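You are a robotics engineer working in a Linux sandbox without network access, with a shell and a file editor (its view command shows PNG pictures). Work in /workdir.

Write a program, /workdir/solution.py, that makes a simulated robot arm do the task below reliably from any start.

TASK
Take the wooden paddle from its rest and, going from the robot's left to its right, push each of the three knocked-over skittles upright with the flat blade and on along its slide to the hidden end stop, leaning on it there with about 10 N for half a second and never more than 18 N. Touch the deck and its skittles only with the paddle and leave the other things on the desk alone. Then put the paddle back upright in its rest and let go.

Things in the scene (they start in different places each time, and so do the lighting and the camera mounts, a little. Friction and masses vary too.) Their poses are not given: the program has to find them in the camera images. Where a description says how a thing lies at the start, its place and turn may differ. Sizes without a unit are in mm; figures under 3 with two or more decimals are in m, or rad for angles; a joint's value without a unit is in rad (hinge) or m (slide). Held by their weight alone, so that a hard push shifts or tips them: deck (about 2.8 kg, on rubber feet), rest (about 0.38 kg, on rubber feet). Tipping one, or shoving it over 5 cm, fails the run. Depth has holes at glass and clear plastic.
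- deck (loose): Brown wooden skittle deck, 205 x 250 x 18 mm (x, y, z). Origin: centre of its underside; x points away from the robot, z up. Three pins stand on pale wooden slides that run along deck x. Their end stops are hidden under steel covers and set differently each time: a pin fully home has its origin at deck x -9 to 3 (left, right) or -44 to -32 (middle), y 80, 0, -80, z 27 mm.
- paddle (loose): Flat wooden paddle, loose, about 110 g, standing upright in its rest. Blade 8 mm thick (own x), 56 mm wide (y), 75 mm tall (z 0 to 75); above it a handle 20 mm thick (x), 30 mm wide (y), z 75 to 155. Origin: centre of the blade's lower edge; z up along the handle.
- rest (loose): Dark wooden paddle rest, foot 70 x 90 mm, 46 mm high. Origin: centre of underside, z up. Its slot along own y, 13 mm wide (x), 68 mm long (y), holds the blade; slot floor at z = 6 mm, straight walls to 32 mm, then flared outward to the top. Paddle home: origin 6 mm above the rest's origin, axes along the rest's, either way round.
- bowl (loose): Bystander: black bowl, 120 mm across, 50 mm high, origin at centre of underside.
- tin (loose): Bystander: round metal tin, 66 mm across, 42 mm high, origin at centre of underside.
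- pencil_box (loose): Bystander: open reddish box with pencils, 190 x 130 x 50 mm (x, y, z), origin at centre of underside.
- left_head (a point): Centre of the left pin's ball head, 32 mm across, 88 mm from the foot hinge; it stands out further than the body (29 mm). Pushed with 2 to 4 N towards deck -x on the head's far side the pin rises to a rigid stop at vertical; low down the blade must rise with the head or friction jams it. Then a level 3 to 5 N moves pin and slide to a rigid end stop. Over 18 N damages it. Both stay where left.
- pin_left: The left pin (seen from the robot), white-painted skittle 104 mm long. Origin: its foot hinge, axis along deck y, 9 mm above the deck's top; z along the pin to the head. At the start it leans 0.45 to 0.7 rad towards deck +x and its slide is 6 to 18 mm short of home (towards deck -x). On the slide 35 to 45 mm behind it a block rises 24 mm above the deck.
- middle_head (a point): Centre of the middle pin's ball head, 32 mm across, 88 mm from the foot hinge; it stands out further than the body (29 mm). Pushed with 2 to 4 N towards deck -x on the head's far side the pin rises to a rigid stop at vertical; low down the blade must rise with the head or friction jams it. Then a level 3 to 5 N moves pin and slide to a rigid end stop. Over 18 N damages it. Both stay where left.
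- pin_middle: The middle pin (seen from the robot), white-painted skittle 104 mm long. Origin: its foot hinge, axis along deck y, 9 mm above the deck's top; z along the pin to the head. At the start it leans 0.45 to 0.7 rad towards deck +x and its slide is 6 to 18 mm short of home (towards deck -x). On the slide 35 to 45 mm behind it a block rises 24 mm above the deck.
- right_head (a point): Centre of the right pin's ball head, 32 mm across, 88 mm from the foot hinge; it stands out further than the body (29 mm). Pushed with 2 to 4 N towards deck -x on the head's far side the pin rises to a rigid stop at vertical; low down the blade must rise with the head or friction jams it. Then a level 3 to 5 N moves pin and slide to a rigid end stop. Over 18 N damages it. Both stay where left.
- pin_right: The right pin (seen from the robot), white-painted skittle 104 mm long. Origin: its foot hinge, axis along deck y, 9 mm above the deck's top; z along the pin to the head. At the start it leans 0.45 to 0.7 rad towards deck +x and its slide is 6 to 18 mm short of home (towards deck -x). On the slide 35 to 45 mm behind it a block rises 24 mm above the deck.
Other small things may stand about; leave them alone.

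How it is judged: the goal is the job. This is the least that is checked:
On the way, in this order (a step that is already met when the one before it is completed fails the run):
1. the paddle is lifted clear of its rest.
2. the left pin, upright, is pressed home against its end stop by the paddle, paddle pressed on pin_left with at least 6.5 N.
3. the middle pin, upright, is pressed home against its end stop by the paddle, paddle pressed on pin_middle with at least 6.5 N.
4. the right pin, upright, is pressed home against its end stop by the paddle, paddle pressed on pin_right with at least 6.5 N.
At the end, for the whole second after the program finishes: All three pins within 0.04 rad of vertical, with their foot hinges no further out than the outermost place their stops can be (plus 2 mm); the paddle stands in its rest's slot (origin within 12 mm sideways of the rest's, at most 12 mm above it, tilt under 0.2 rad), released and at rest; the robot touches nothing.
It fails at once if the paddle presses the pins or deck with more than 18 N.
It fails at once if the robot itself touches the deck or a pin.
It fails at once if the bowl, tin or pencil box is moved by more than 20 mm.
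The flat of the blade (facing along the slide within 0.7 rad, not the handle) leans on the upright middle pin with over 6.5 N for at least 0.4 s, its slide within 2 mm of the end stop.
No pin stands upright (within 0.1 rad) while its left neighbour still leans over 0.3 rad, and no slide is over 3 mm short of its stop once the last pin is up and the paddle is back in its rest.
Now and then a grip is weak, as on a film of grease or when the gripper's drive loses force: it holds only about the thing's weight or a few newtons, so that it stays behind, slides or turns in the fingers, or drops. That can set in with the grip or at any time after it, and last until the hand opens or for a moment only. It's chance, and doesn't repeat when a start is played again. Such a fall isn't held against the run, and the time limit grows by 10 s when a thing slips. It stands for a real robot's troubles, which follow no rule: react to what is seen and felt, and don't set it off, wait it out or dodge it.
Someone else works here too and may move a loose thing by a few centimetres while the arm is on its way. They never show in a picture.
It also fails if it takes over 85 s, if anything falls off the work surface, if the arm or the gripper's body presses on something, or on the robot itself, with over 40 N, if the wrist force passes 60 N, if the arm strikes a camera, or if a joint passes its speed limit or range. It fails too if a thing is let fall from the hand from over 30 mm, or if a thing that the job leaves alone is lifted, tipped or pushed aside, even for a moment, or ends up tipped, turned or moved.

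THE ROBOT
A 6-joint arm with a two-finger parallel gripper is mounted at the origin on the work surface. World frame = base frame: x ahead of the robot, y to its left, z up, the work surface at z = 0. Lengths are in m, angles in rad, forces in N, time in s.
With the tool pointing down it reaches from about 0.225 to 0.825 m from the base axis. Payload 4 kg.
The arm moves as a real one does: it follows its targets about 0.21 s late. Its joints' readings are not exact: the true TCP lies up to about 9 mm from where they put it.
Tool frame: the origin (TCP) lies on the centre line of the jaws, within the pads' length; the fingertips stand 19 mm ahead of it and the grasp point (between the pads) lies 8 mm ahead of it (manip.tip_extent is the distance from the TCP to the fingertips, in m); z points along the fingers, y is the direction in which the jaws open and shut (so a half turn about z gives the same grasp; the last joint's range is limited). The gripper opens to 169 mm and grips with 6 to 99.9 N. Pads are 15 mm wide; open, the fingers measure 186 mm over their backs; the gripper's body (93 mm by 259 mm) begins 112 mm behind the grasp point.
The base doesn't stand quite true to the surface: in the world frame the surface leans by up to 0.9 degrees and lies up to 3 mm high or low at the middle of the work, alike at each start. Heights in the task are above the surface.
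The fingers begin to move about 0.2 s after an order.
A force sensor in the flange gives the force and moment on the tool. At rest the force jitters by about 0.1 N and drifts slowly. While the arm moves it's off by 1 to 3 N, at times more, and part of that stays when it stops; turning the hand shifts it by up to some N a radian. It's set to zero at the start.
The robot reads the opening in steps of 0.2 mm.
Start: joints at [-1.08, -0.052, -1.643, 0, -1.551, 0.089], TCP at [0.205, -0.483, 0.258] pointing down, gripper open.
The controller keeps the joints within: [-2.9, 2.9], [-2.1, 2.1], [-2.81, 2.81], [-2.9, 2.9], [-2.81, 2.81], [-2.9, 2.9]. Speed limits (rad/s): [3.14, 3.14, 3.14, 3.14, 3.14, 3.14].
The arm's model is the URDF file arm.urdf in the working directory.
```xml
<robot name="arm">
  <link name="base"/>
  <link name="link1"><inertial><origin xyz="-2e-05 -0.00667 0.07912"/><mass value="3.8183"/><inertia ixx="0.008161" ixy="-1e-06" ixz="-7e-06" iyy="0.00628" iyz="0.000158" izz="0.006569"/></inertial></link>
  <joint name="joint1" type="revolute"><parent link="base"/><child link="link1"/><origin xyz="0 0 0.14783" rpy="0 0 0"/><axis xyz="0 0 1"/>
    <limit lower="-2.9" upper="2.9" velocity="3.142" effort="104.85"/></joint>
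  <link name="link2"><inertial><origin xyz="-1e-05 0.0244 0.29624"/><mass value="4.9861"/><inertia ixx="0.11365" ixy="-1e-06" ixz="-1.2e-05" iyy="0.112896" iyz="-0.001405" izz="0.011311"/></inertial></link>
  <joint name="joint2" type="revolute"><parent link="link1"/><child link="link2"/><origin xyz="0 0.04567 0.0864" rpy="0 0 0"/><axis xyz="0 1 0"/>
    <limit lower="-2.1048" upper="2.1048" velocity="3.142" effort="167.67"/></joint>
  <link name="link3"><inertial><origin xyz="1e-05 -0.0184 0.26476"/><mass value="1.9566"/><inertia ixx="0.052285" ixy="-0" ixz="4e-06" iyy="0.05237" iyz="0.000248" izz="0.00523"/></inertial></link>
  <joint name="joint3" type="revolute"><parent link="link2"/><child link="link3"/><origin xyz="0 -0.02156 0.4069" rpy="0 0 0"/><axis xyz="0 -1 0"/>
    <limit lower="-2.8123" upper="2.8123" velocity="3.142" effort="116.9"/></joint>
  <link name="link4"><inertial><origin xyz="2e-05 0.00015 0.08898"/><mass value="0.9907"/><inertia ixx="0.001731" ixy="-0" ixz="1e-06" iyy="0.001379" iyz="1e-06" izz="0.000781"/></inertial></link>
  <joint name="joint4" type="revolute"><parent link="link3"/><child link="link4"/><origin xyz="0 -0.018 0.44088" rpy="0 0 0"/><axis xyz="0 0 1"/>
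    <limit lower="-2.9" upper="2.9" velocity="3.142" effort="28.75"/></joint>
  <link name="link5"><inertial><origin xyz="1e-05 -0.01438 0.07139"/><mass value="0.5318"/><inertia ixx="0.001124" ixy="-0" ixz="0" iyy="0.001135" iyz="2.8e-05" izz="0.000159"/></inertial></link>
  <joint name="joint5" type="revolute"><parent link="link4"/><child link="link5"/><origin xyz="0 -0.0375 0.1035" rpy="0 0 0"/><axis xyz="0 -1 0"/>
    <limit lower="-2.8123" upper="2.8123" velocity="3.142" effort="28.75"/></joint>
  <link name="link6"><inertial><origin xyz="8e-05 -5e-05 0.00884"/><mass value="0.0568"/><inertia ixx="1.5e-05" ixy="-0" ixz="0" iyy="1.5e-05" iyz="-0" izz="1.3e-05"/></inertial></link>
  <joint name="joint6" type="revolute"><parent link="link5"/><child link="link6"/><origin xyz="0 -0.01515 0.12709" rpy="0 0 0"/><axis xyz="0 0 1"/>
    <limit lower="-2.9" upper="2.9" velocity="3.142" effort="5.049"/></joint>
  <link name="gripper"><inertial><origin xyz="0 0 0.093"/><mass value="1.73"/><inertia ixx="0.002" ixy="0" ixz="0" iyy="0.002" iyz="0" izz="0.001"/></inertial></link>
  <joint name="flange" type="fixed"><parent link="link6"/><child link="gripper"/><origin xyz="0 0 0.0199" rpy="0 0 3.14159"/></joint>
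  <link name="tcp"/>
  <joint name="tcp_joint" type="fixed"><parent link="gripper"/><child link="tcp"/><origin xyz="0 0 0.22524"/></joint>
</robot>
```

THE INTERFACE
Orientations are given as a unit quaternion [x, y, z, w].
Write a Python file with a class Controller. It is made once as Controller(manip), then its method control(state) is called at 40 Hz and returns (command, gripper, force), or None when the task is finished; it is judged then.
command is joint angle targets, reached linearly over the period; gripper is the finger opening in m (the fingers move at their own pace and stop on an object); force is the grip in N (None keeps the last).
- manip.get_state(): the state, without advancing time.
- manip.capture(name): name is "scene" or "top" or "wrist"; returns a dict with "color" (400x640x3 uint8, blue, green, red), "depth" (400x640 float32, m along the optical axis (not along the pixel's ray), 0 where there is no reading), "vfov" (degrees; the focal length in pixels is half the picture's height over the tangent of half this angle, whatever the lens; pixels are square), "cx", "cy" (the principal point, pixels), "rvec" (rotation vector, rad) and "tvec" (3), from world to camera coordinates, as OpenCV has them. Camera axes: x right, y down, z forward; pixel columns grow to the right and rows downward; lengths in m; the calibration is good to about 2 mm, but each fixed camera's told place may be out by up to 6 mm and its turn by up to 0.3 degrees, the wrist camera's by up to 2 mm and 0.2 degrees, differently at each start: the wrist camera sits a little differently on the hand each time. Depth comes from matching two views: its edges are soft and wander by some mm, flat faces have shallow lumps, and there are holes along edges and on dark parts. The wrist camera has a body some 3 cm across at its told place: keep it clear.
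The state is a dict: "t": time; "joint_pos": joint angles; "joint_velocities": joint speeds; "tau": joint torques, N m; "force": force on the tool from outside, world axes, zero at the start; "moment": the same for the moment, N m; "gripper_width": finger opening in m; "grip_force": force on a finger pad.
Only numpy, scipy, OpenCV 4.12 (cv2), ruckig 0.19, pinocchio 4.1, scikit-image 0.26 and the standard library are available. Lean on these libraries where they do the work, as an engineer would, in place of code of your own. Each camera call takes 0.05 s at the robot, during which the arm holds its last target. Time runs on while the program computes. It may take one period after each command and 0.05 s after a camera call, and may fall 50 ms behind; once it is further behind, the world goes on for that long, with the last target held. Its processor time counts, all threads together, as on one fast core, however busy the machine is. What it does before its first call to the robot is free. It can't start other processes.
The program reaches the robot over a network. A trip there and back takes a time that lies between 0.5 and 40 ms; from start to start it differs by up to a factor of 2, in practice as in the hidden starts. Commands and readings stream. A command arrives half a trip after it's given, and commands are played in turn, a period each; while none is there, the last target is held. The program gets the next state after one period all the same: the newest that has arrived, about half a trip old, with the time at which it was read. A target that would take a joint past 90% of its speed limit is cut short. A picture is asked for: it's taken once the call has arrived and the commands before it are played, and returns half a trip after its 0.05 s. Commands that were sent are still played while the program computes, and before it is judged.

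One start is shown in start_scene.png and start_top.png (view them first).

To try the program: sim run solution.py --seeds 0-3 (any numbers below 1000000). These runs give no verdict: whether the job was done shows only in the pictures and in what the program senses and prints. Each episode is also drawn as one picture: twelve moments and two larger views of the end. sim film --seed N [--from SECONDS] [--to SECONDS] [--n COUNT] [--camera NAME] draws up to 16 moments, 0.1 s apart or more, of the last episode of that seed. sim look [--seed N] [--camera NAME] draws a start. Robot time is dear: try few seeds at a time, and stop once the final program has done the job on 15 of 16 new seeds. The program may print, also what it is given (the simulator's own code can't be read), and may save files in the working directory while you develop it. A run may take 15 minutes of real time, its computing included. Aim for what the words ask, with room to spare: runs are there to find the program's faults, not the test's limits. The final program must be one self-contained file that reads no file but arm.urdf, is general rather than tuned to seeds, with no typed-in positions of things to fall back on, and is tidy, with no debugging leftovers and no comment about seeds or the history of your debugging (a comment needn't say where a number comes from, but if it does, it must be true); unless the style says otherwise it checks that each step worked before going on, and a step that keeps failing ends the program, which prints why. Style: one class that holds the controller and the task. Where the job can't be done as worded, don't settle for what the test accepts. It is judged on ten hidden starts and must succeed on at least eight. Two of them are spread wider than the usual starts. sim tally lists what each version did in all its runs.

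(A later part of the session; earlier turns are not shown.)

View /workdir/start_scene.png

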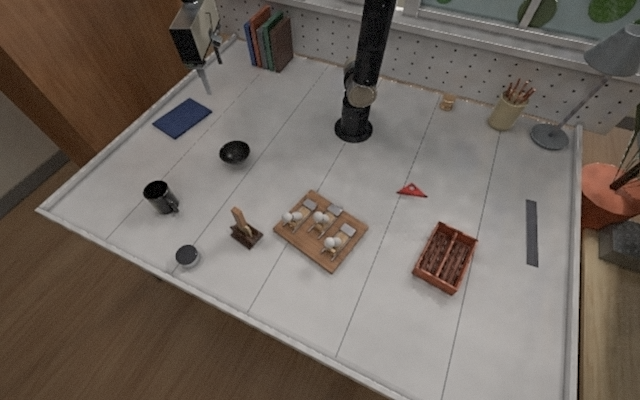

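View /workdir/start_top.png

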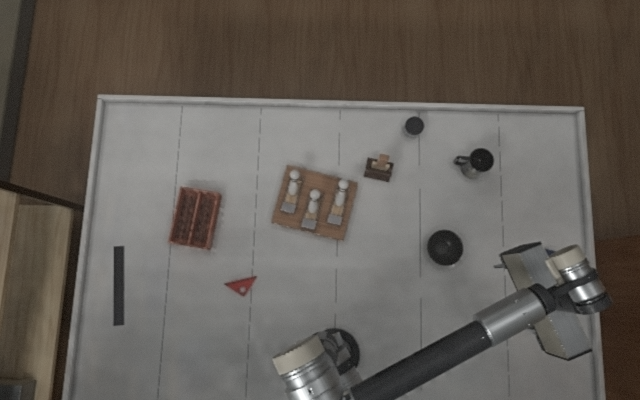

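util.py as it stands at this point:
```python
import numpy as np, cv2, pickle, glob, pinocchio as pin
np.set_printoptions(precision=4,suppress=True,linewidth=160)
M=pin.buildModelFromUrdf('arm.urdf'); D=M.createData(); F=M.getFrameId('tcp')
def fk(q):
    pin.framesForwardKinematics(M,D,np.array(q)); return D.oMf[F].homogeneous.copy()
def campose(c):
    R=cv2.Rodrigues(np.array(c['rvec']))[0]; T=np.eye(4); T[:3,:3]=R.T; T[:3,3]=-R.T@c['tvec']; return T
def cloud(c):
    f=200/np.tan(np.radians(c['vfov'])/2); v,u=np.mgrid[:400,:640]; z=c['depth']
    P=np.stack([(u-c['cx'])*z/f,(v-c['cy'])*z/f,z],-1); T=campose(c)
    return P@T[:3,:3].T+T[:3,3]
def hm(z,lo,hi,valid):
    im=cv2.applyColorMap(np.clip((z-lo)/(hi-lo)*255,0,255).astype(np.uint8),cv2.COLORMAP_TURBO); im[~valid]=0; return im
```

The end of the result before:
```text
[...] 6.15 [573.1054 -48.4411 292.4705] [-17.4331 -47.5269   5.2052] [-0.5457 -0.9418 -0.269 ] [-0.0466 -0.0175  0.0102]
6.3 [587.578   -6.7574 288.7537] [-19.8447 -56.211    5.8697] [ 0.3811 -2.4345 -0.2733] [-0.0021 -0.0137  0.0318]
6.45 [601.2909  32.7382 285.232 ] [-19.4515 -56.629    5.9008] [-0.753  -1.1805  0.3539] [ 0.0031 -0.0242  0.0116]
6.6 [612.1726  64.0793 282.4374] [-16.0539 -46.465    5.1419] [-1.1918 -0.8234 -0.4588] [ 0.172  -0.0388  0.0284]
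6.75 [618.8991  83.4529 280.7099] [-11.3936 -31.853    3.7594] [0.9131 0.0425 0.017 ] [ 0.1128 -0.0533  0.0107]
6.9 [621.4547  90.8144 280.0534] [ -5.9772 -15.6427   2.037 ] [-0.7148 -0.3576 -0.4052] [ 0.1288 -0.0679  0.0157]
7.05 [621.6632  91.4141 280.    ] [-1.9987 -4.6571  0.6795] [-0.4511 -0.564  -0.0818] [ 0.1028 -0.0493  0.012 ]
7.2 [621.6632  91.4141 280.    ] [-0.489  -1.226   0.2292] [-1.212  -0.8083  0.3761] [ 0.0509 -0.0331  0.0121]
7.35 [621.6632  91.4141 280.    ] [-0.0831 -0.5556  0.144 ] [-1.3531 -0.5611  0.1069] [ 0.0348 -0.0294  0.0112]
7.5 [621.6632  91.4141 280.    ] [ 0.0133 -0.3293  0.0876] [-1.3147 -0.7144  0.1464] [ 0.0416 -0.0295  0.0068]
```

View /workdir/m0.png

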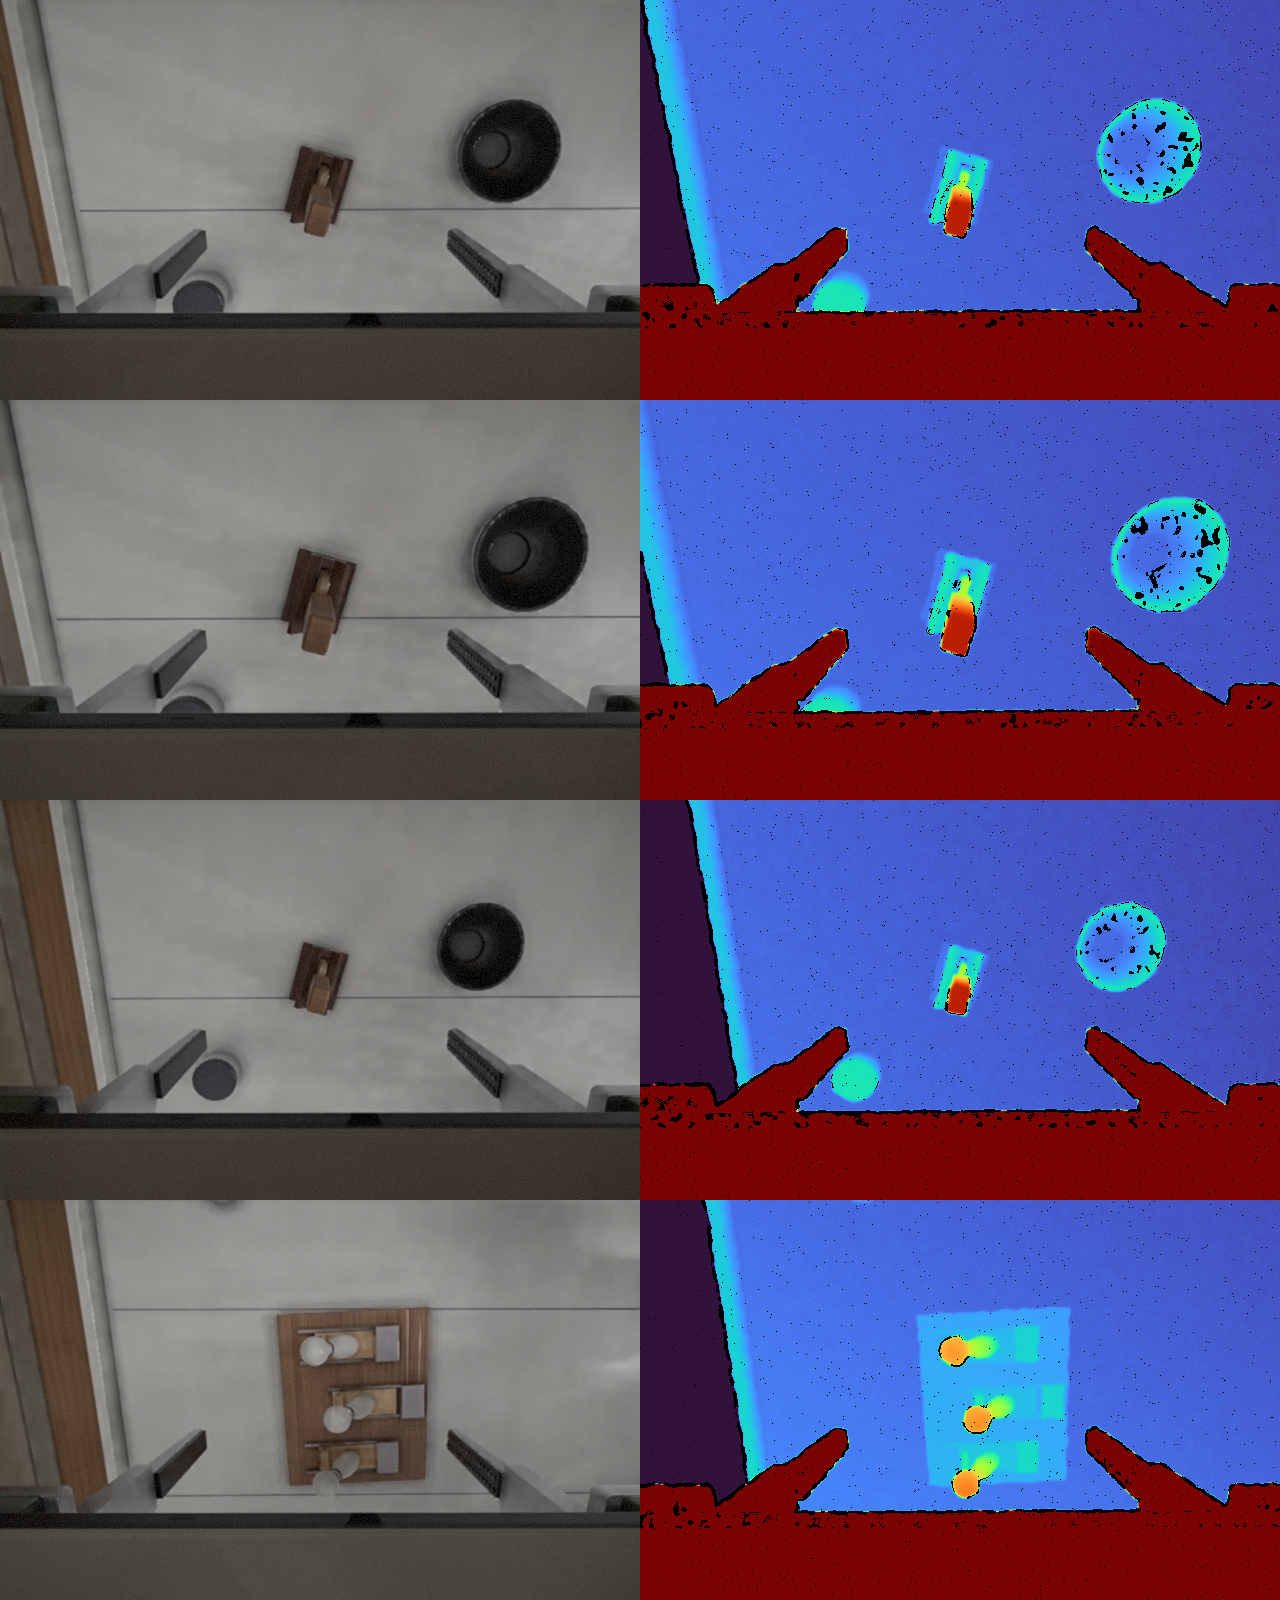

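```bash
cd /workdir; cat > v1.py <<'E'
from util import *
fs=sorted(glob.glob('data/p1*'))
log,p=pickle.load(open(fs[0],'rb'))
a=cv2.resize(p['h2']['color'][130:270,250:390],None,fx=4,fy=4,interpolation=cv2.INTER_CUBIC)
b=cv2.resize(p['d1']['color'][95:305,250:460],(560,560),interpolation=cv2.INTER_CUBIC)
def scat(P,C,ax,lo,s,size=560):
    im=np.full((size,size,3),255,np.uint8)
    u=((P[:,ax[0]]-lo[0])*s).astype(int); v=size-1-((P[:,ax[1]]-lo[1])*s).astype(int)
    for k in range(0,size,int(.01*s)): im[size-1-k,:]=225; im[:,k]=225
    for x,y,c in zip(u,v,C): cv2.circle(im,(int(x),int(y)),1,[int(t) for t in c],-1)
    return im
c=p['h2']; P=cloud(c); h=np.array([.512,-.318,0]); m=(np.linalg.norm((P-h)[...,:2],axis=-1)<.08)&(P[...,2]<.165)&(c['depth']>0)
Q=P[m]-h; top=Q[(Q[:,2]>.03)&(Q[:,2]<.05)]; r=cv2.minAreaRect(top[:,:2].astype(np.float32)); print(r)
an=np.radians((r[2]+45)%90-45); R=np.array([[np.cos(an),-np.sin(an),0],[np.sin(an),np.cos(an),0],[0,0,1]]); Q=(Q-[*r[0],0])@R
C=hm(Q[:,2][None],-.02,.18,np.ones((1,len(Q)),bool))[0]
ims=[scat(Q,C,(0,2),(-.09,-.02),3000),scat(Q,C,(1,2),(-.09,-.02),3000),scat(Q,C,(0,1),(-.09,-.09),3000)]
c=p['d1']; P=cloud(c); h=np.array([.53,.09,0]); m=(np.abs((P-h)[...,:2]).max(-1)<.15)&(P[...,2]<.165)&(c['depth']>0); Q=P[m]-h
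C=hm(Q[:,2][None],-.02,.18,np.ones((1,len(Q)),bool))[0]
cv2.imwrite('m.png',np.vstack([np.hstack([np.clip(a*1.6,0,255).astype(np.uint8),np.clip(b*1.5,0,255).astype(np.uint8),scat(Q,C,(0,2),(-.14,-.02),2000)]),np.hstack(ims)]))
E
python v1.py
```

View /workdir/m.png

```text
((0.009344766847789288, 0.012620117515325546), (0.11285612732172012, 0.053357359021902084), 74.52403259277344)
```

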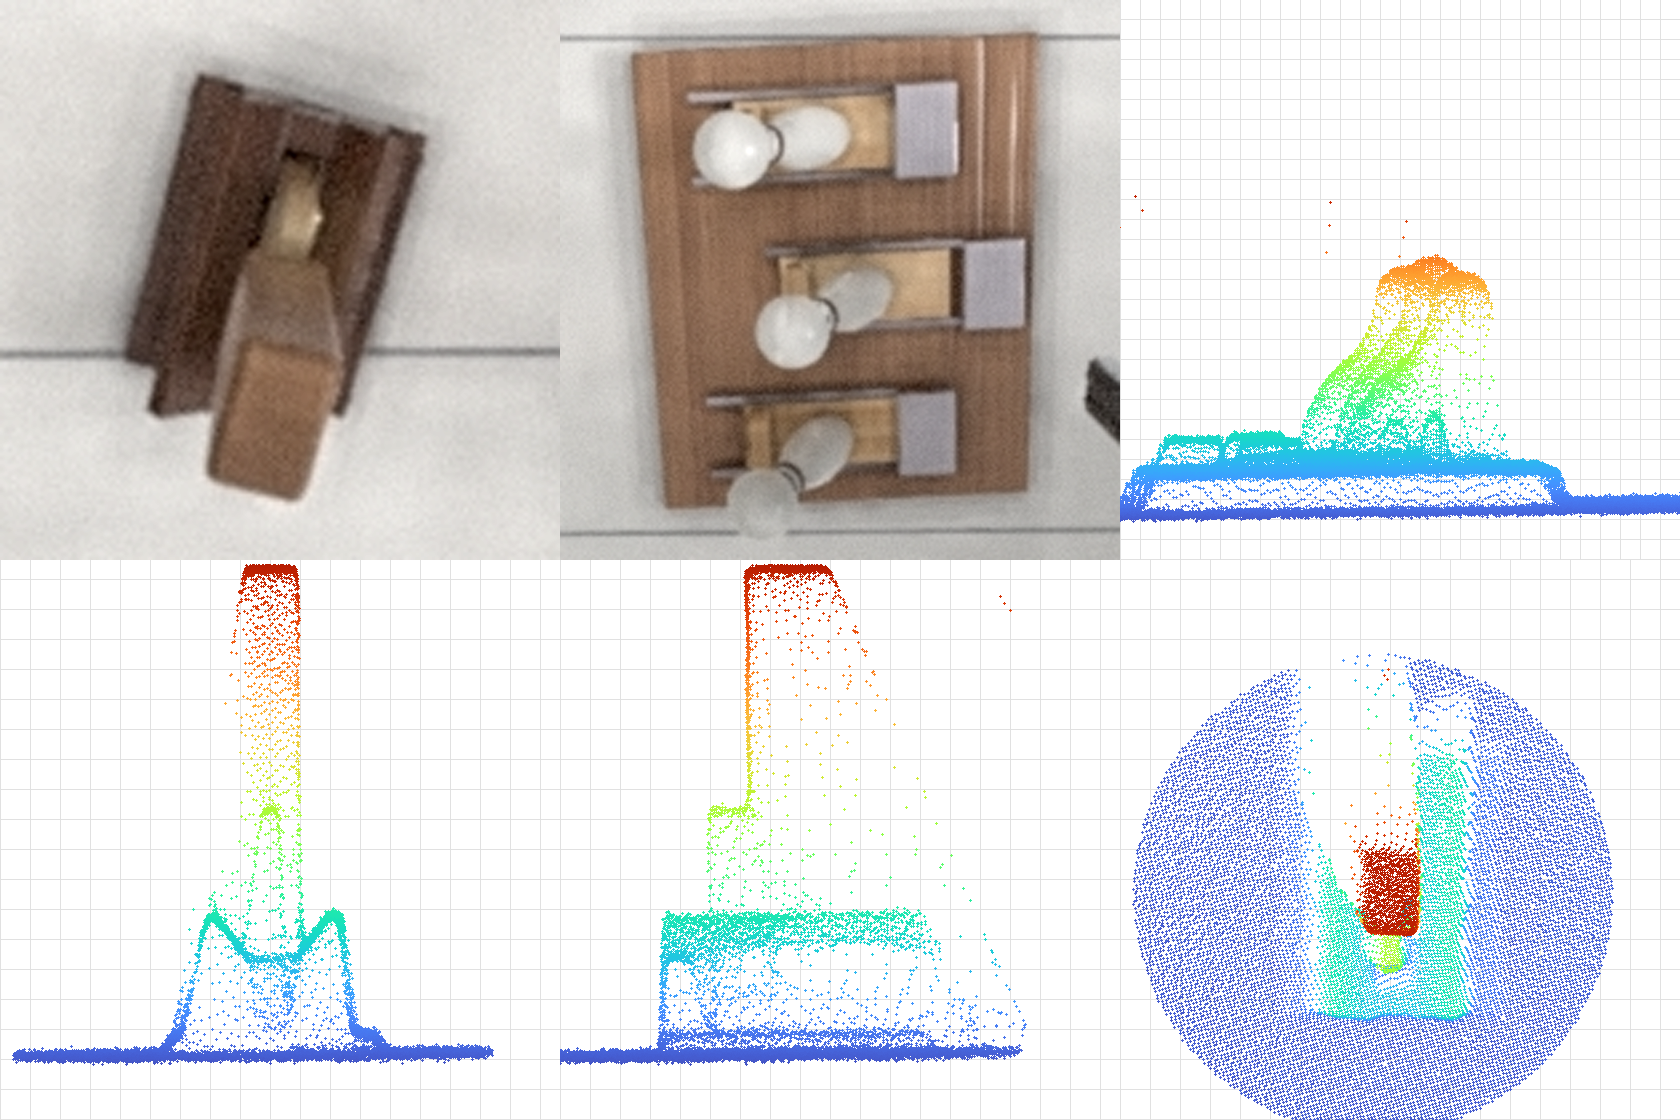

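```bash
cd /workdir; cat > v2.py <<'E'
from util import *
exec(open('v1.py').read().split("def scat")[1].join(["def scat",""]).split("c=p['h2']")[0])
ims=[]
for f in sorted(glob.glob('data/p1*')):
    log,p=pickle.load(open(f,'rb')); c=p['h3']; T=fk(c['q']); P=(cloud(c)-T[:3,3])@T[:3,:3]
    m=(c['depth']>0)&(P[...,2]<.03)&(np.abs(P[...,0])<.03); Q=P[m]; C=c['color'][m]
    ims.append(np.hstack([scat(Q,C,(1,2),(-.14,-.16),2000),scat(Q[Q[:,1]>0],C[Q[:,1]>0],(0,2),(-.14,-.16),2000)]))
    for s in(1,-1):
        k=Q[(s*Q[:,1]>.07)&(s*Q[:,1]<.09)&(Q[:,2]>-.02)&(Q[:,2]<.012)&(np.abs(Q[:,0])<.005)]; print(np.median(k,0),len(k))
cv2.imwrite('m.png',np.vstack(ims))
E
python v2.py
```

View /workdir/m.png

```text
[ 0.0002  0.0847 -0.0068] 338
[ 0.0001 -0.0847 -0.0053] 300
[ 0.0006  0.0853 -0.0056] 337
[ 0.0001 -0.0838 -0.0068] 290
```

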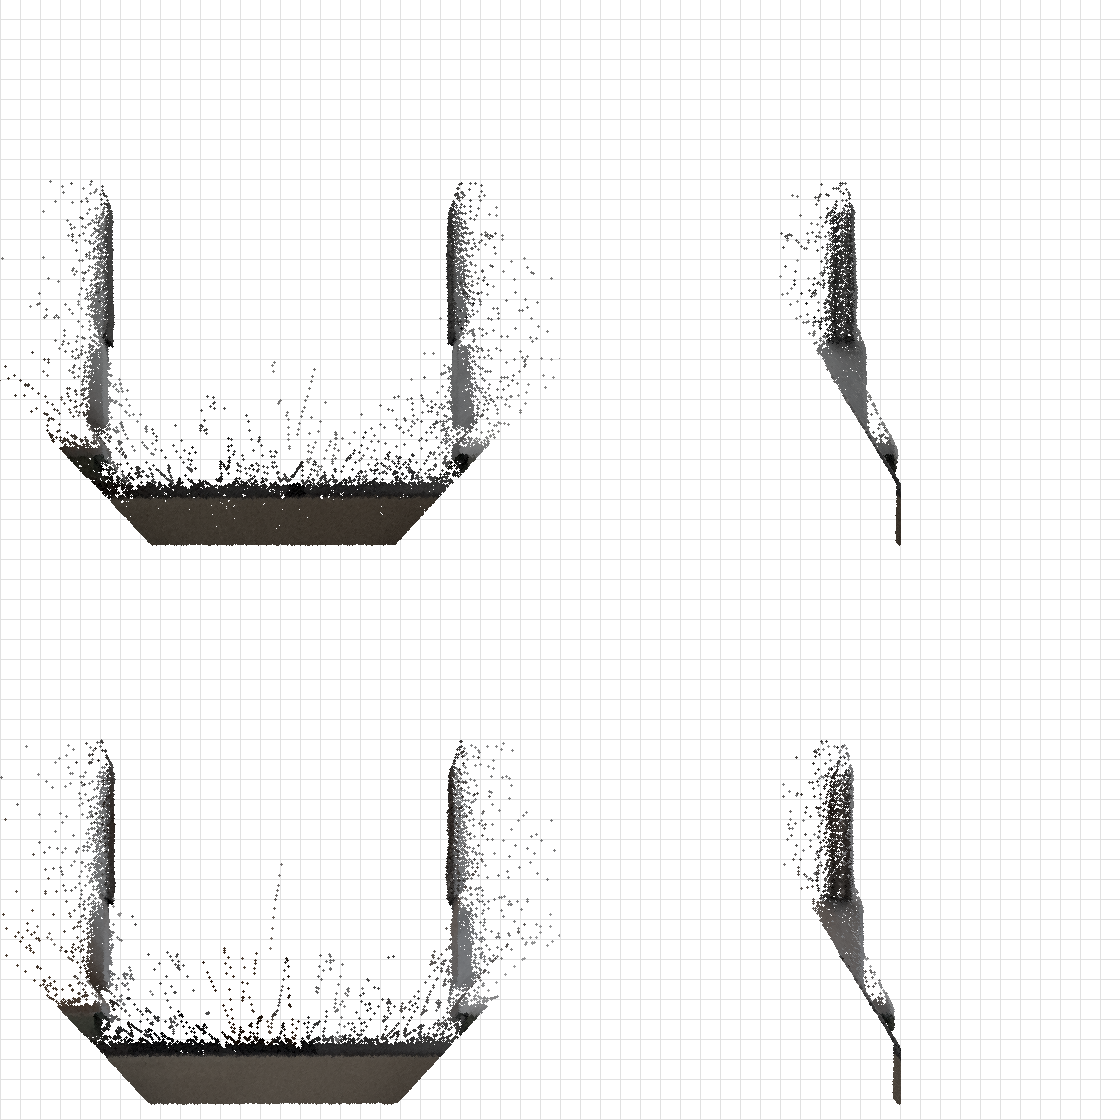

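```bash
cd /workdir; cat > solution.py <<'E'
"""Right three skittles with a paddle, press each one home, and put the paddle back."""
import itertools

import cv2
import numpy as np
import pinocchio as pin
from ruckig import InputParameter, Ruckig, Trajectory
from scipy.optimize import least_squares

DT = 0.025
DECK_HALF = (0.1025, 0.125)
DECK_TOP = 0.018
HINGE_Z = 0.027
PIN_LENGTH = 0.088
HEAD_RADIUS = 0.016
PINS = (("left", 0.08, -0.009, 0.003), ("middle", 0.0, -0.044, -0.032), ("right", -0.08, -0.009, 0.003))
SLOT_FLOOR = 0.006
TOUCH = HEAD_RADIUS + 0.004
GRIP_Z = 0.118
GRIP_FORCE = 80.0
OPEN = 0.08
CARRY_Z = 0.15
JOINT_LIMITS = np.array([2.9, 2.1, 2.81, 2.9, 2.81, 2.9]) - 0.03


class Controller:
    def __init__(self, manip):
        self.manip = manip
        self.model = pin.buildModelFromUrdf("arm.urdf")
        self.data = self.model.createData()
        self.tcp_id = self.model.getFrameId("tcp")
        self.state = manip.get_state()
        self.q = np.array(self.state["joint_pos"])
        self.width = self.state["gripper_width"]
        self.held = None
        self.steps = self.task()

    def control(self, state):
        self.state = state
        try:
            next(self.steps)
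        except StopIteration:
            return None
        except RuntimeError as error:
            self.say(f"giving up: {error}")
            return None
        return self.q, self.width, GRIP_FORCE

    def say(self, text):
        print(f"{self.state['t']:5.1f} s  {text}")

    # ---- geometry
    @staticmethod
    def pose(x=0.0, y=0.0, z=0.0, roll=0.0, pitch=0.0, yaw=0.0):
        return pin.SE3(pin.rpy.rpyToMatrix(float(roll), float(pitch), float(yaw)), np.array([x, y, z], float))

    @staticmethod
    def local(frame, points):
        return (points - frame.translation) @ frame.rotation

    @staticmethod
    def box(p, half_x, half_y, bottom, top):
        return np.maximum(np.maximum(abs(p[..., 0]) - half_x, abs(p[..., 1]) - half_y),
                          np.maximum(bottom - p[..., 2], p[..., 2] - top))

    def paddle_shape(self, p):
        return np.minimum(self.box(p, 0.004, 0.028, 0, 0.075), self.box(p, 0.010, 0.015, 0.075, 0.155))

    def deck_shape(self, p):
        return np.minimum(p[..., 2], self.box(p, *DECK_HALF, -1, DECK_TOP))

    def rest_shape(self, p):
        flare = (p[..., 2] - 0.032 - np.maximum(abs(p[..., 0]) - 0.0065, 0)) * 0.8
        body = np.maximum(self.box(p, 0.0235, 0.045, -1, 0.046), flare)
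        body = np.maximum(body, -self.box(p, 0.0065, 0.034, SLOT_FLOOR, 1))
        return np.minimum(np.minimum(body, self.box(p, 0.035, 0.045, -1, SLOT_FLOOR)), p[..., 2])

    def loaded_rest_shape(self, p):
        return np.minimum(self.rest_shape(p), self.paddle_shape(p - [0, 0, SLOT_FLOOR]))

    @staticmethod
    def head_shape(p):
        return np.linalg.norm(p, axis=-1) - HEAD_RADIUS

    # ---- vision
    def cloud(self, camera):
        shot = self.manip.capture(camera)
        depth = shot["depth"]
        kernel = np.ones((3, 3), np.uint8)
        step = cv2.dilate(depth, kernel) - cv2.erode(np.where(depth > 0, depth, np.float32(9)), kernel)
        v, u = np.nonzero((depth > 0) & (step < 0.035 * depth))
        z = depth[v, u]
        focal = depth.shape[0] / 2 / np.tan(np.radians(shot["vfov"]) / 2)
        points = np.stack([(u - shot["cx"]) * z / focal, (v - shot["cy"]) * z / focal, z], 1)
        return (points - np.ravel(shot["tvec"])) @ cv2.Rodrigues(np.array(shot["rvec"], float))[0]

    @staticmethod
    def thin(points, count):
        if len(points) <= count:
            return points
        return points[np.random.default_rng(0).choice(len(points), count, replace=False)]

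    def find_desk(self, points):
        p = self.thin(points, 12000)
        p = p[(abs(p[:, 2]) < 0.03) & (p[:, 0] > 0.1) & (np.hypot(p[:, 0], p[:, 1]) < 0.9)]
        rows = np.c_[p[:, :2], np.ones(len(p))]
        plane = self.plane + [0, 0, np.percentile(p[:, 2] - rows @ self.plane, 30)]
        for band in (0.008, 0.005, 0.003, 0.003):
            flat = abs(p[:, 2] - rows @ plane) < band
            plane = np.linalg.lstsq(rows[flat], p[flat, 2], rcond=None)[0]
        self.plane = plane
        return self.pose(z=plane[2], roll=plane[1], pitch=-plane[0])

    def on_desk(self, frame):
        flat = self.desk.inverse() * frame
        return self.desk * self.pose(*flat.translation[:2], yaw=np.arctan2(flat.rotation[1, 0], flat.rotation[0, 0]))

    def fit(self, shape, points, start, free, scales=(0.004, 0.0012)):
        """Refine the pose of a shape; free lists which of x, y, z, roll, pitch, yaw may change."""
        p = self.local(start, points)
        unit = np.array([1, 1, 1, 15, 15, 15])

        def moved(values):
            change = np.zeros(6)
            change[list(free)] = values
            return self.pose(*change * unit)

        values = np.zeros(len(free))
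        for scale in scales:
            values = least_squares(lambda v: 1e3 * shape(self.local(moved(v / 1e3), p)), values, loss="cauchy",
                                   f_scale=1e3 * scale, max_nfev=25, ftol=1e-4).x
        return start * moved(values / 1e3)

    def search(self, shape, points, start, reach, step, turns):
        """The best pose of a shape on a grid of shifts and turns about start."""
        ticks = np.arange(-round(reach / step), round(reach / step) + 1) * step
        shifts = np.array([(x, y, 0) for x in ticks for y in ticks], np.float32)
        best = (np.inf, start)
        for turn in turns:
            frame = start * self.pose(yaw=turn)
            p = self.local(frame, points).astype(np.float32)
            cost = np.minimum(abs(shape(p - shifts[:, None])), step).sum(1)
            if cost.min() < best[0]:
                best = (cost.min(), frame * self.pose(*shifts[cost.argmin()]))
        return best[1]

    def within(self, points, frame, half_x, half_y, bottom, top):
        return points[self.box(self.local(frame, points), half_x, half_y, bottom, top) < 0]

    def survey(self):
        """Rough places of the deck and the rest from the two fixed cameras."""
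        self.plane = np.zeros(3)
        clouds = []
        for camera in ("scene", "top"):
            points = self.cloud(camera)
            self.desk = self.find_desk(points)
            clouds.append(self.local(self.desk, points))
        p = np.vstack(clouds)
        radius = np.hypot(p[:, 0], p[:, 1])
        p = p[(p[:, 0] > 0.15) & (radius > 0.22) & (radius < 0.9) & (p[:, 2] > -0.01) & (p[:, 2] < 0.2)]
        points = p @ self.desk.rotation.T + self.desk.translation
        heads = self.peaks(p, 0.085, 0.14)
        rows = []
        for left, middle, right in itertools.permutations(heads, 3):
            across = left - right
            if across[1] > 0 and abs(np.linalg.norm(across) - 0.163) < 0.025:
                frame = self.pose(*(left + right) / 2, yaw=np.arctan2(-across[0], across[1]))
                miss = np.linalg.norm(self.local(frame, np.append(middle, 0)) - [-0.035, 0, 0])
                rows.append((miss, self.desk * frame * self.pose(x=-0.055)))
        if not rows or min(rows, key=lambda r: r[0])[0] > 0.05:
            raise RuntimeError("no row of three skittles in the pictures")
        self.deck = min(rows, key=lambda r: r[0])[1]
        self.find_deck(points)
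        rests = []
        for top in self.peaks(p, 0.135, 0.18):
            start = self.desk * self.pose(*top)
            near = self.thin(self.within(points, start, 0.06, 0.06, -0.01, 0.2), 600)
            rest = self.search(self.loaded_rest_shape, near, start, 0.012, 0.006, np.arange(-8, 8) * np.pi / 16)
            rest = self.fit(self.loaded_rest_shape, near, rest, (0, 1, 5), (0.004,))
            q = self.local(rest, self.within(near, rest, 0.04, 0.05, 0.015, 0.2))
            rests.append((np.sum(np.where(abs(self.loaded_rest_shape(q)) < 0.007, 1, -1)), rest))
        if not rests:
            raise RuntimeError("no paddle in the pictures")
        self.rest = max(rests, key=lambda r: r[0])[1]

    @staticmethod
    def peaks(p, low, high):
        """Centres of the small things whose tops lie between two heights."""
        cell = 0.005
        p = p[p[:, 2] > low]
        index = ((p[:, :2] + 1) / cell).astype(int)
        grid = np.zeros((400, 400), np.uint8)
        grid[index[:, 0], index[:, 1]] = 1
        count, labels = cv2.connectedComponents(cv2.dilate(grid, np.ones((2, 2), np.uint8)))
        labels = labels[index[:, 0], index[:, 1]]
        blobs = [p[labels == k] for k in range(1, count)]
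        return [np.median(b[:, :2], 0) for b in blobs if len(b) >= 8 and np.percentile(b[:, 2], 90) < high
                and b[:, :2].std(0).max() < 0.022]

    def find_deck(self, points):
        deck = self.on_desk(self.deck)
        near = self.thin(self.within(points, deck, 0.19, 0.21, -0.01, 0.024), 500)
        deck = self.search(self.deck_shape, near, deck, 0.06, 0.015, (-0.2, -0.1, 0, 0.1, 0.2))
        near = self.within(points, deck, 0.13, 0.15, -0.01, 0.024)
        near = near[self.box(self.local(deck, near), 0.075, 0.1, -1, 1) > 0]
        self.deck = self.fit(self.deck_shape, self.thin(near, 3000), deck, (0, 1, 5))

    def find_rest(self, points, shape):
        rest = self.on_desk(self.rest)
        near = self.within(points, rest, 0.1, 0.11, -0.01, 0.17)
        raised = self.local(rest, near)[:, 2] > 0.01
        sample = np.vstack([self.thin(near[raised], 150), self.thin(near[~raised], 150)])
        rest = self.search(shape, sample, rest, 0.056, 0.008, (-0.3, -0.15, 0, 0.15, 0.3))
        near = self.thin(self.within(near, rest, 0.045, 0.055, -0.01, 0.05), 2000)
        self.rest = self.fit(shape, near, rest, (0, 1, 5))

    def find_standing_paddle(self, points):
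        home = self.rest * self.pose(z=SLOT_FLOOR)
        near = self.thin(self.within(points, home, 0.04, 0.045, 0.045, 0.165), 1500)
        if len(near) < 100:
            raise RuntimeError("the paddle is not in its rest")
        return self.fit(self.paddle_shape, near, home, range(6))

    def find_head(self, points, lane):
        p = self.local(self.deck, self.within(points, self.deck * self.pose(0.015, lane), 0.09, 0.02, 0.08, 0.137))
        if len(p) < 50:
            raise RuntimeError("a skittle's head is not in view")
        centre = np.median(p[p[:, 2] > np.percentile(p[:, 2], 95) - 0.004], 0) - [0, 0, HEAD_RADIUS - 0.002]
        cap = self.thin(p[np.linalg.norm(p - centre - [0, 0, 0.012], axis=1) < 0.017], 500)
        return self.fit(self.head_shape, cap, self.pose(*centre), (0, 1, 2), (0.001,)).translation.copy()

    def look(self):
        """Settle, take a wrist picture, and return the points that belong neither to hand nor held paddle."""
        yield from self.settle()
        points = self.cloud("wrist")
        hand = self.fk(self.state["joint_pos"])
        self.desk = self.find_desk(points)
        p = self.local(hand, points)
        keep = (p[:, 2] > -0.08) & (np.linalg.norm(p[:, :2], axis=1) < 0.35)
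        points, p = points[keep], p[keep]
        half = self.state["gripper_width"] / 2
        finger = (abs(p[:, 0]) < 0.016) & (abs(abs(p[:, 1]) - half - 0.01) < 0.013) & (p[:, 2] < 0.026)
        if self.held is None:
            return points[~finger]
        near = self.thin(p[(abs(p[:, 1]) < 0.014) & (abs(p[:, 0]) < 0.06) & (p[:, 2] < 0.125) & ~finger], 1200)
        self.held = self.fit(self.paddle_shape, near, self.held, (0, 1, 2, 3))
        self.say(f"held {self.held.translation * 1e3} {pin.rpy.matrixToRpy((self.grasp * self.held).rotation)}")
        return points[~finger & (self.paddle_shape(self.local(self.held, p)) > 0.006)]

    # ---- motion
    def fk(self, q):
        pin.framesForwardKinematics(self.model, self.data, np.asarray(q))
        return self.data.oMf[self.tcp_id].copy()

    def ik(self, goal, q):
        for _ in range(30):
            error = pin.log6(self.fk(q).inverse() * goal).vector
            if np.linalg.norm(error) < 1e-6 and np.all(abs(q) < JOINT_LIMITS):
                return q
            change = np.linalg.solve(pin.computeFrameJacobian(self.model, self.data, q, self.tcp_id), error)
            q = q + change / max(1, abs(change).max() / 0.3)
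        raise RuntimeError("a pose is out of the arm's reach")

    @staticmethod
    def profile(length, speed, acceleration):
        """Fractions of a jerk-limited rest-to-rest move, one for each period."""
        job, trajectory = InputParameter(1), Trajectory(1)
        job.current_position, job.target_position = [0.0], [max(length, 1e-5)]
        job.max_velocity, job.max_acceleration, job.max_jerk = [speed], [acceleration], [8 * acceleration]
        Ruckig(1).calculate(job, trajectory)
        times = np.linspace(0, trajectory.duration, int(trajectory.duration / DT) + 2)[1:]
        return [trajectory.at_time(t)[0][0] / job.target_position[0] for t in times]

    def move(self, goal, speed=0.45, stop=None):
        """Move the TCP in a straight line; returns False if stop() cut the move short."""
        start = self.fk(self.q)
        shift = goal.translation - start.translation
        turn = pin.log3(start.rotation.T @ goal.rotation)
        for s in self.profile(max(np.linalg.norm(shift), 0.28 * np.linalg.norm(turn)), speed, 1.2):
            self.q = self.ik(pin.SE3(start.rotation @ pin.exp3(s * turn), start.translation + s * shift), self.q)
            yield
            if stop and stop():
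                return False
        return True

    def carry(self, goal, speed=0.45, stop=None):
        return (yield from self.move(goal * self.held.inverse(), speed, stop))

    def wait(self, seconds):
        for _ in range(round(seconds / DT)):
            yield

    def settle(self):
        for _ in range(40):
            yield
            if abs(self.state["joint_pos"] - self.q).max() < 0.002:
                return

    def mean_force(self, seconds=0.15):
        readings = []
        for _ in self.wait(seconds):
            yield
            readings.append(self.state["force"])
        return np.mean(readings, 0)

    # ---- task
    def task(self):
        self.survey()
        yield from self.take_paddle()
        yield from self.carry(self.deck * self.pose(0.03, -0.01, CARRY_Z))
        self.find_deck((yield from self.look()))
        points = yield from self.look()
        for name, lane, inner, outer in PINS:
            yield from self.right_pin(name, lane, inner, outer, self.find_head(points, lane))
        yield from self.return_paddle()

    def take_paddle(self):
        self.width = OPEN
        self.grasp = self.pose(z=GRIP_Z, roll=np.pi, yaw=-np.pi / 2)
        yield from self.move(self.rest * self.pose(z=0.1) * self.grasp)
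        points = yield from self.look()
        self.find_rest(points, self.loaded_rest_shape)
        paddle = self.find_standing_paddle(points)
        self.say(f"paddle in rest {(self.rest.inverse() * paddle).translation * 1e3} {pin.rpy.matrixToRpy((self.rest.inverse() * paddle).rotation)}")
        spot = self.rest * self.pose(y=self.local(self.rest, paddle * np.array([0, 0, GRIP_Z]))[1], z=SLOT_FLOOR)
        yield from self.move(spot * self.pose(z=0.075) * self.grasp)
        yield from self.move(spot * self.grasp, 0.15)
        points = yield from self.look()
        paddle = self.find_standing_paddle(points)
        self.say(f"paddle to hand {(spot.inverse() * paddle).translation * 1e3}")
        self.width = 0.0
        yield from self.wait(1.5)
        self.held = self.grasp.inverse()
        yield from self.carry(spot * self.pose(z=0.06), 0.1)
        yield from self.look()
        yield from self.carry(spot * self.pose(z=CARRY_Z))

    def right_pin(self, name, lane, inner, outer, head):
        now = self.local(self.deck, (self.fk(self.q) * self.held).translation)
        x = head[0] + TOUCH + 0.014
        if now[2] < 0.12:
            yield from self.carry(self.deck * self.pose(max(x, now[0]), now[1], now[2]))
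        yield from self.carry(self.deck * self.pose(x, lane, now[2]))
        yield from self.carry(self.deck * self.pose(x, lane, head[2] - 0.045), 0.15)
        points = yield from self.look()
        self.find_deck(points)
        self.say(f"head was {head * 1e3}")
        head = self.find_head(points, lane)
        lean = np.arccos(min((head[2] - HINGE_Z) / PIN_LENGTH, 1))
        hinge = head[0] - PIN_LENGTH * np.sin(lean)
        self.say(f"{name} head {head * 1e3} lean {lean:.2f} hinge {hinge * 1e3:.1f}")
        zero = yield from self.mean_force()

        def blade(x):
            angle = np.arcsin(np.clip((x - hinge) / PIN_LENGTH, 0, np.sin(lean)))
            z = HINGE_Z + PIN_LENGTH * np.cos(angle) - 0.045 + 1.2 * HEAD_RADIUS * (lean - angle)
            return self.deck * self.pose(x + TOUCH, head[1], z) * self.held.inverse()

        x = head[0] + 0.01
        yield from self.move(blade(x))
        force = 0
        self.mark = (self.state["t"], self.deck, zero)
        while force < 9 and x > inner - 0.008:
            x -= DT * np.clip((x - outer - 0.004) * 3, 0.002, 0.025)
            self.q = self.ik(blade(x), self.q)
            yield
            force = (self.state["force"] - zero) @ self.deck.rotation[:, 0]
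        yield from self.wait(0.8)
        self.say(f"pressed at {x * 1e3:.1f}, force {(self.state['force'] - zero) @ self.deck.rotation}")
        yield from self.move(blade(x) * self.held * self.pose(x=0.03) * self.held.inverse(), 0.15)
        points = yield from self.look()
        self.say(f"head now {self.find_head(points, lane) * 1e3}")
        if name == "middle":
            yield from self.carry(self.fk(self.q) * self.held * self.pose(x=0.03))

    def return_paddle(self):
        yield from self.carry(self.on_desk(self.fk(self.q) * self.held) * self.pose(z=CARRY_Z))
        yield from self.carry(self.rest * self.pose(y=0.05, z=CARRY_Z))
        old = self.rest
        self.find_rest((yield from self.look()), self.rest_shape)
        self.say(f"rest moved {(old.inverse() * self.rest).translation * 1e3} {pin.rpy.matrixToRpy((old.inverse() * self.rest).rotation)}")
        yield from self.carry(self.rest * self.pose(z=CARRY_Z))
        yield from self.carry(self.rest * self.pose(z=0.06))
        self.find_rest((yield from self.look()), self.rest_shape)
        self.say(f"rest moved {(old.inverse() * self.rest).translation * 1e3} {pin.rpy.matrixToRpy((old.inverse() * self.rest).rotation)}")
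        zero = yield from self.mean_force()
        yield from self.carry(self.rest * self.pose(z=SLOT_FLOOR + 0.002), 0.04, lambda: (self.state["force"] - zero)[2] > 6)
        yield from self.settle()
        self.width = OPEN
        yield from self.wait(1.0)
        self.held = None
        yield from self.move(self.fk(self.q) * self.pose(z=-0.1))
        points = yield from self.look()
        paddle = self.find_standing_paddle(points)
        self.say(f"paddle in rest {(self.rest.inverse() * paddle).translation * 1e3} {pin.rpy.matrixToRpy((self.rest.inverse() * paddle).rotation)}")
E
cat > wrap.py <<'E'

import pickle as _pk, time as _tm, traceback as _tb
np.set_printoptions(precision=3, suppress=True, linewidth=160)
_Base = Controller
class _M:
    def __init__(s, m, pics): s.m=m; s.pics=pics; s.tip_extent=m.tip_extent
    def get_state(s): return s.m.get_state()
    def capture(s, n):
        c=s.m.capture(n); s.pics.append((n,s.c.state,c,None if s.c.held is None else s.c.held.homogeneous.copy())); return c
class Controller(_Base):
    def __init__(s, m):
        s._pics=[]; s._log=[]; s._name='data/r%d.pkl'%(_tm.time_ns()//1000%10**9); mm=_M(m,s._pics); mm.c=s
        print('log',s._name); super().__init__(mm)
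    def control(s, st):
        try: r=super().control(st)
        except Exception: _tb.print_exc(); print(_tb.format_exc()); r=None
        s._log.append((st,s.q.copy(),s.width,s.deck.homogeneous.copy() if getattr(s,'deck',None) is not None else None))
        if r is None or st['t']>84 and not getattr(s,'_saved',0):
            s._saved=1; _pk.dump((s._log,s._pics),open(s._name,'wb'))
        return r
E
cat > off.py <<'E'
from util import *
import solution, time
class Fake:
    def __init__(s,d,st): s.d=d; s.st=st
    def get_state(s): return s.st
    def capture(s,n): return s.d[n]
def show(T): return np.r_[T.translation*1e3, pin.rpy.matrixToRpy(T.rotation)]
if __name__=='__main__':
  for f in sorted(glob.glob('data/start*')):
    d=pickle.load(open(f,'rb')); c=solution.Controller(Fake(d,d['state'])); t=time.process_time(); c.survey(); print(time.process_time()-t,show(c.deck),show(c.rest))
  for f in sorted(glob.glob('data/p1*')):
    log,p=pickle.load(open(f,'rb')); c=solution.Controller(Fake(p,log[0][0])); c.survey(); print(show(c.deck),show(c.rest))
    for k in('h1','h2','h3','d1'):
        p['wrist']=p[k]; c.state=dict(log[0][0],joint_pos=p[k]['q']); c.q=p[k]['q']; t=time.process_time()
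        try:
            g=c.look()
            while 1: next(g)
        except StopIteration as e: P=e.value
        t1=time.process_time()-t
        if k[0]=='h': c.find_rest(P,c.loaded_rest_shape); print(k,show(c.rest),show(c.rest.inverse()*c.find_standing_paddle(P)),t1,time.process_time()-t)
        else: c.find_deck(P); print(k,show(c.deck),[c.find_head(P,l)*1e3 for l in(.08,0,-.08)],t1,time.process_time()-t)
E
OMP_NUM_THREADS=1 OPENBLAS_NUM_THREADS=1 python off.py
```

```text
0.11482710600000001 [510.9835 102.2567   8.3512   0.0102   0.0024   0.0515] [ 515.5169 -318.306     4.1068    0.0091    0.0052   -0.2378]
0.07295125799999991 [589.5084 170.6566   1.3227   0.0185  -0.0001   0.2412] [ 475.9659 -346.8096   -7.4783    0.0175    0.0058   -0.0872]
0.08158054000000003 [581.5129  99.3334   6.3193   0.014    0.003   -0.221 ] [ 543.1594 -132.8576    2.9857    0.0139    0.0035   -0.2581]
0.06526449499999998 [597.0123  18.4328   0.3575   0.0115   0.0087  -0.2424] [ 504.9368 -319.8977   -3.6122    0.0116    0.0086   -0.2337]
[510.9835 102.2567   8.3512   0.0102   0.0024   0.0515] [ 515.5169 -318.306     4.1068    0.0091    0.0052   -0.2378]
h1 [ 519.5496 -316.6082    1.9243    0.011    -0.0096   -0.2656] [-6.7853  0.7394  6.8528  0.0035  0.065   0.0276] 0.027017089999999966 0.06350878399999993
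h2 [ 519.4644 -316.2956    2.0505    0.011    -0.0096   -0.2655] [-6.3122 -0.6735  6.8563 -0.0064  0.06   -0.0211] 0.02479271999999999 0.05662282200000002
h3 [ 520.1979 -316.6848    1.7205    0.0107   -0.0095   -0.2641] [ 0.9305  2.352   6.6338  0.0123 -0.0175  0.0011] 0.022854249000000104 0.05285022099999992
d1 [504.2363 129.3532   6.6712   0.0177  -0.0136   0.0455] [array([ 47.2514,  80.0163, 105.6553]), array([ 30.5088,  -0.0248, 102.8108]), array([ 53.7732, -80.0442, 101.0879])] 0.023448219000000048 0.056088951
[581.5129  99.3334   6.3193   0.014    0.003   -0.221 ] [ 543.1594 -132.8576    2.9857    0.0139    0.0035   -0.2581]
h1 [ 544.3428 -135.4132    4.5329    0.014    -0.0059   -0.3501] [ 1.1667 -0.116   6.1098 -0.008  -0.0145  0.0066] 0.02701096000000014 0.06059725300000007
h2 [ 544.0855 -135.4734    4.4344    0.0139   -0.0059   -0.351 ] [-1.9804  0.7362  6.1576 -0.0013  0.0078  0.0128] 0.02293521899999984 0.051572679999999815
h3 [ 544.9441 -135.7806    4.6535    0.0142   -0.0057   -0.364 ] [-1.8351  0.3213  6.1889 -0.0126 -0.0027 -0.0009] 0.02165907899999997 0.050102330000000084
d1 [585.4343  97.8859   7.2719   0.0183  -0.006   -0.2298] [array([61.146 , 81.1849, 98.719 ]), array([ 13.2449,   1.4683, 105.9653]), array([ 59.4339, -78.5683, 100.2986])] 0.02186826799999997 0.04712647800000003
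```

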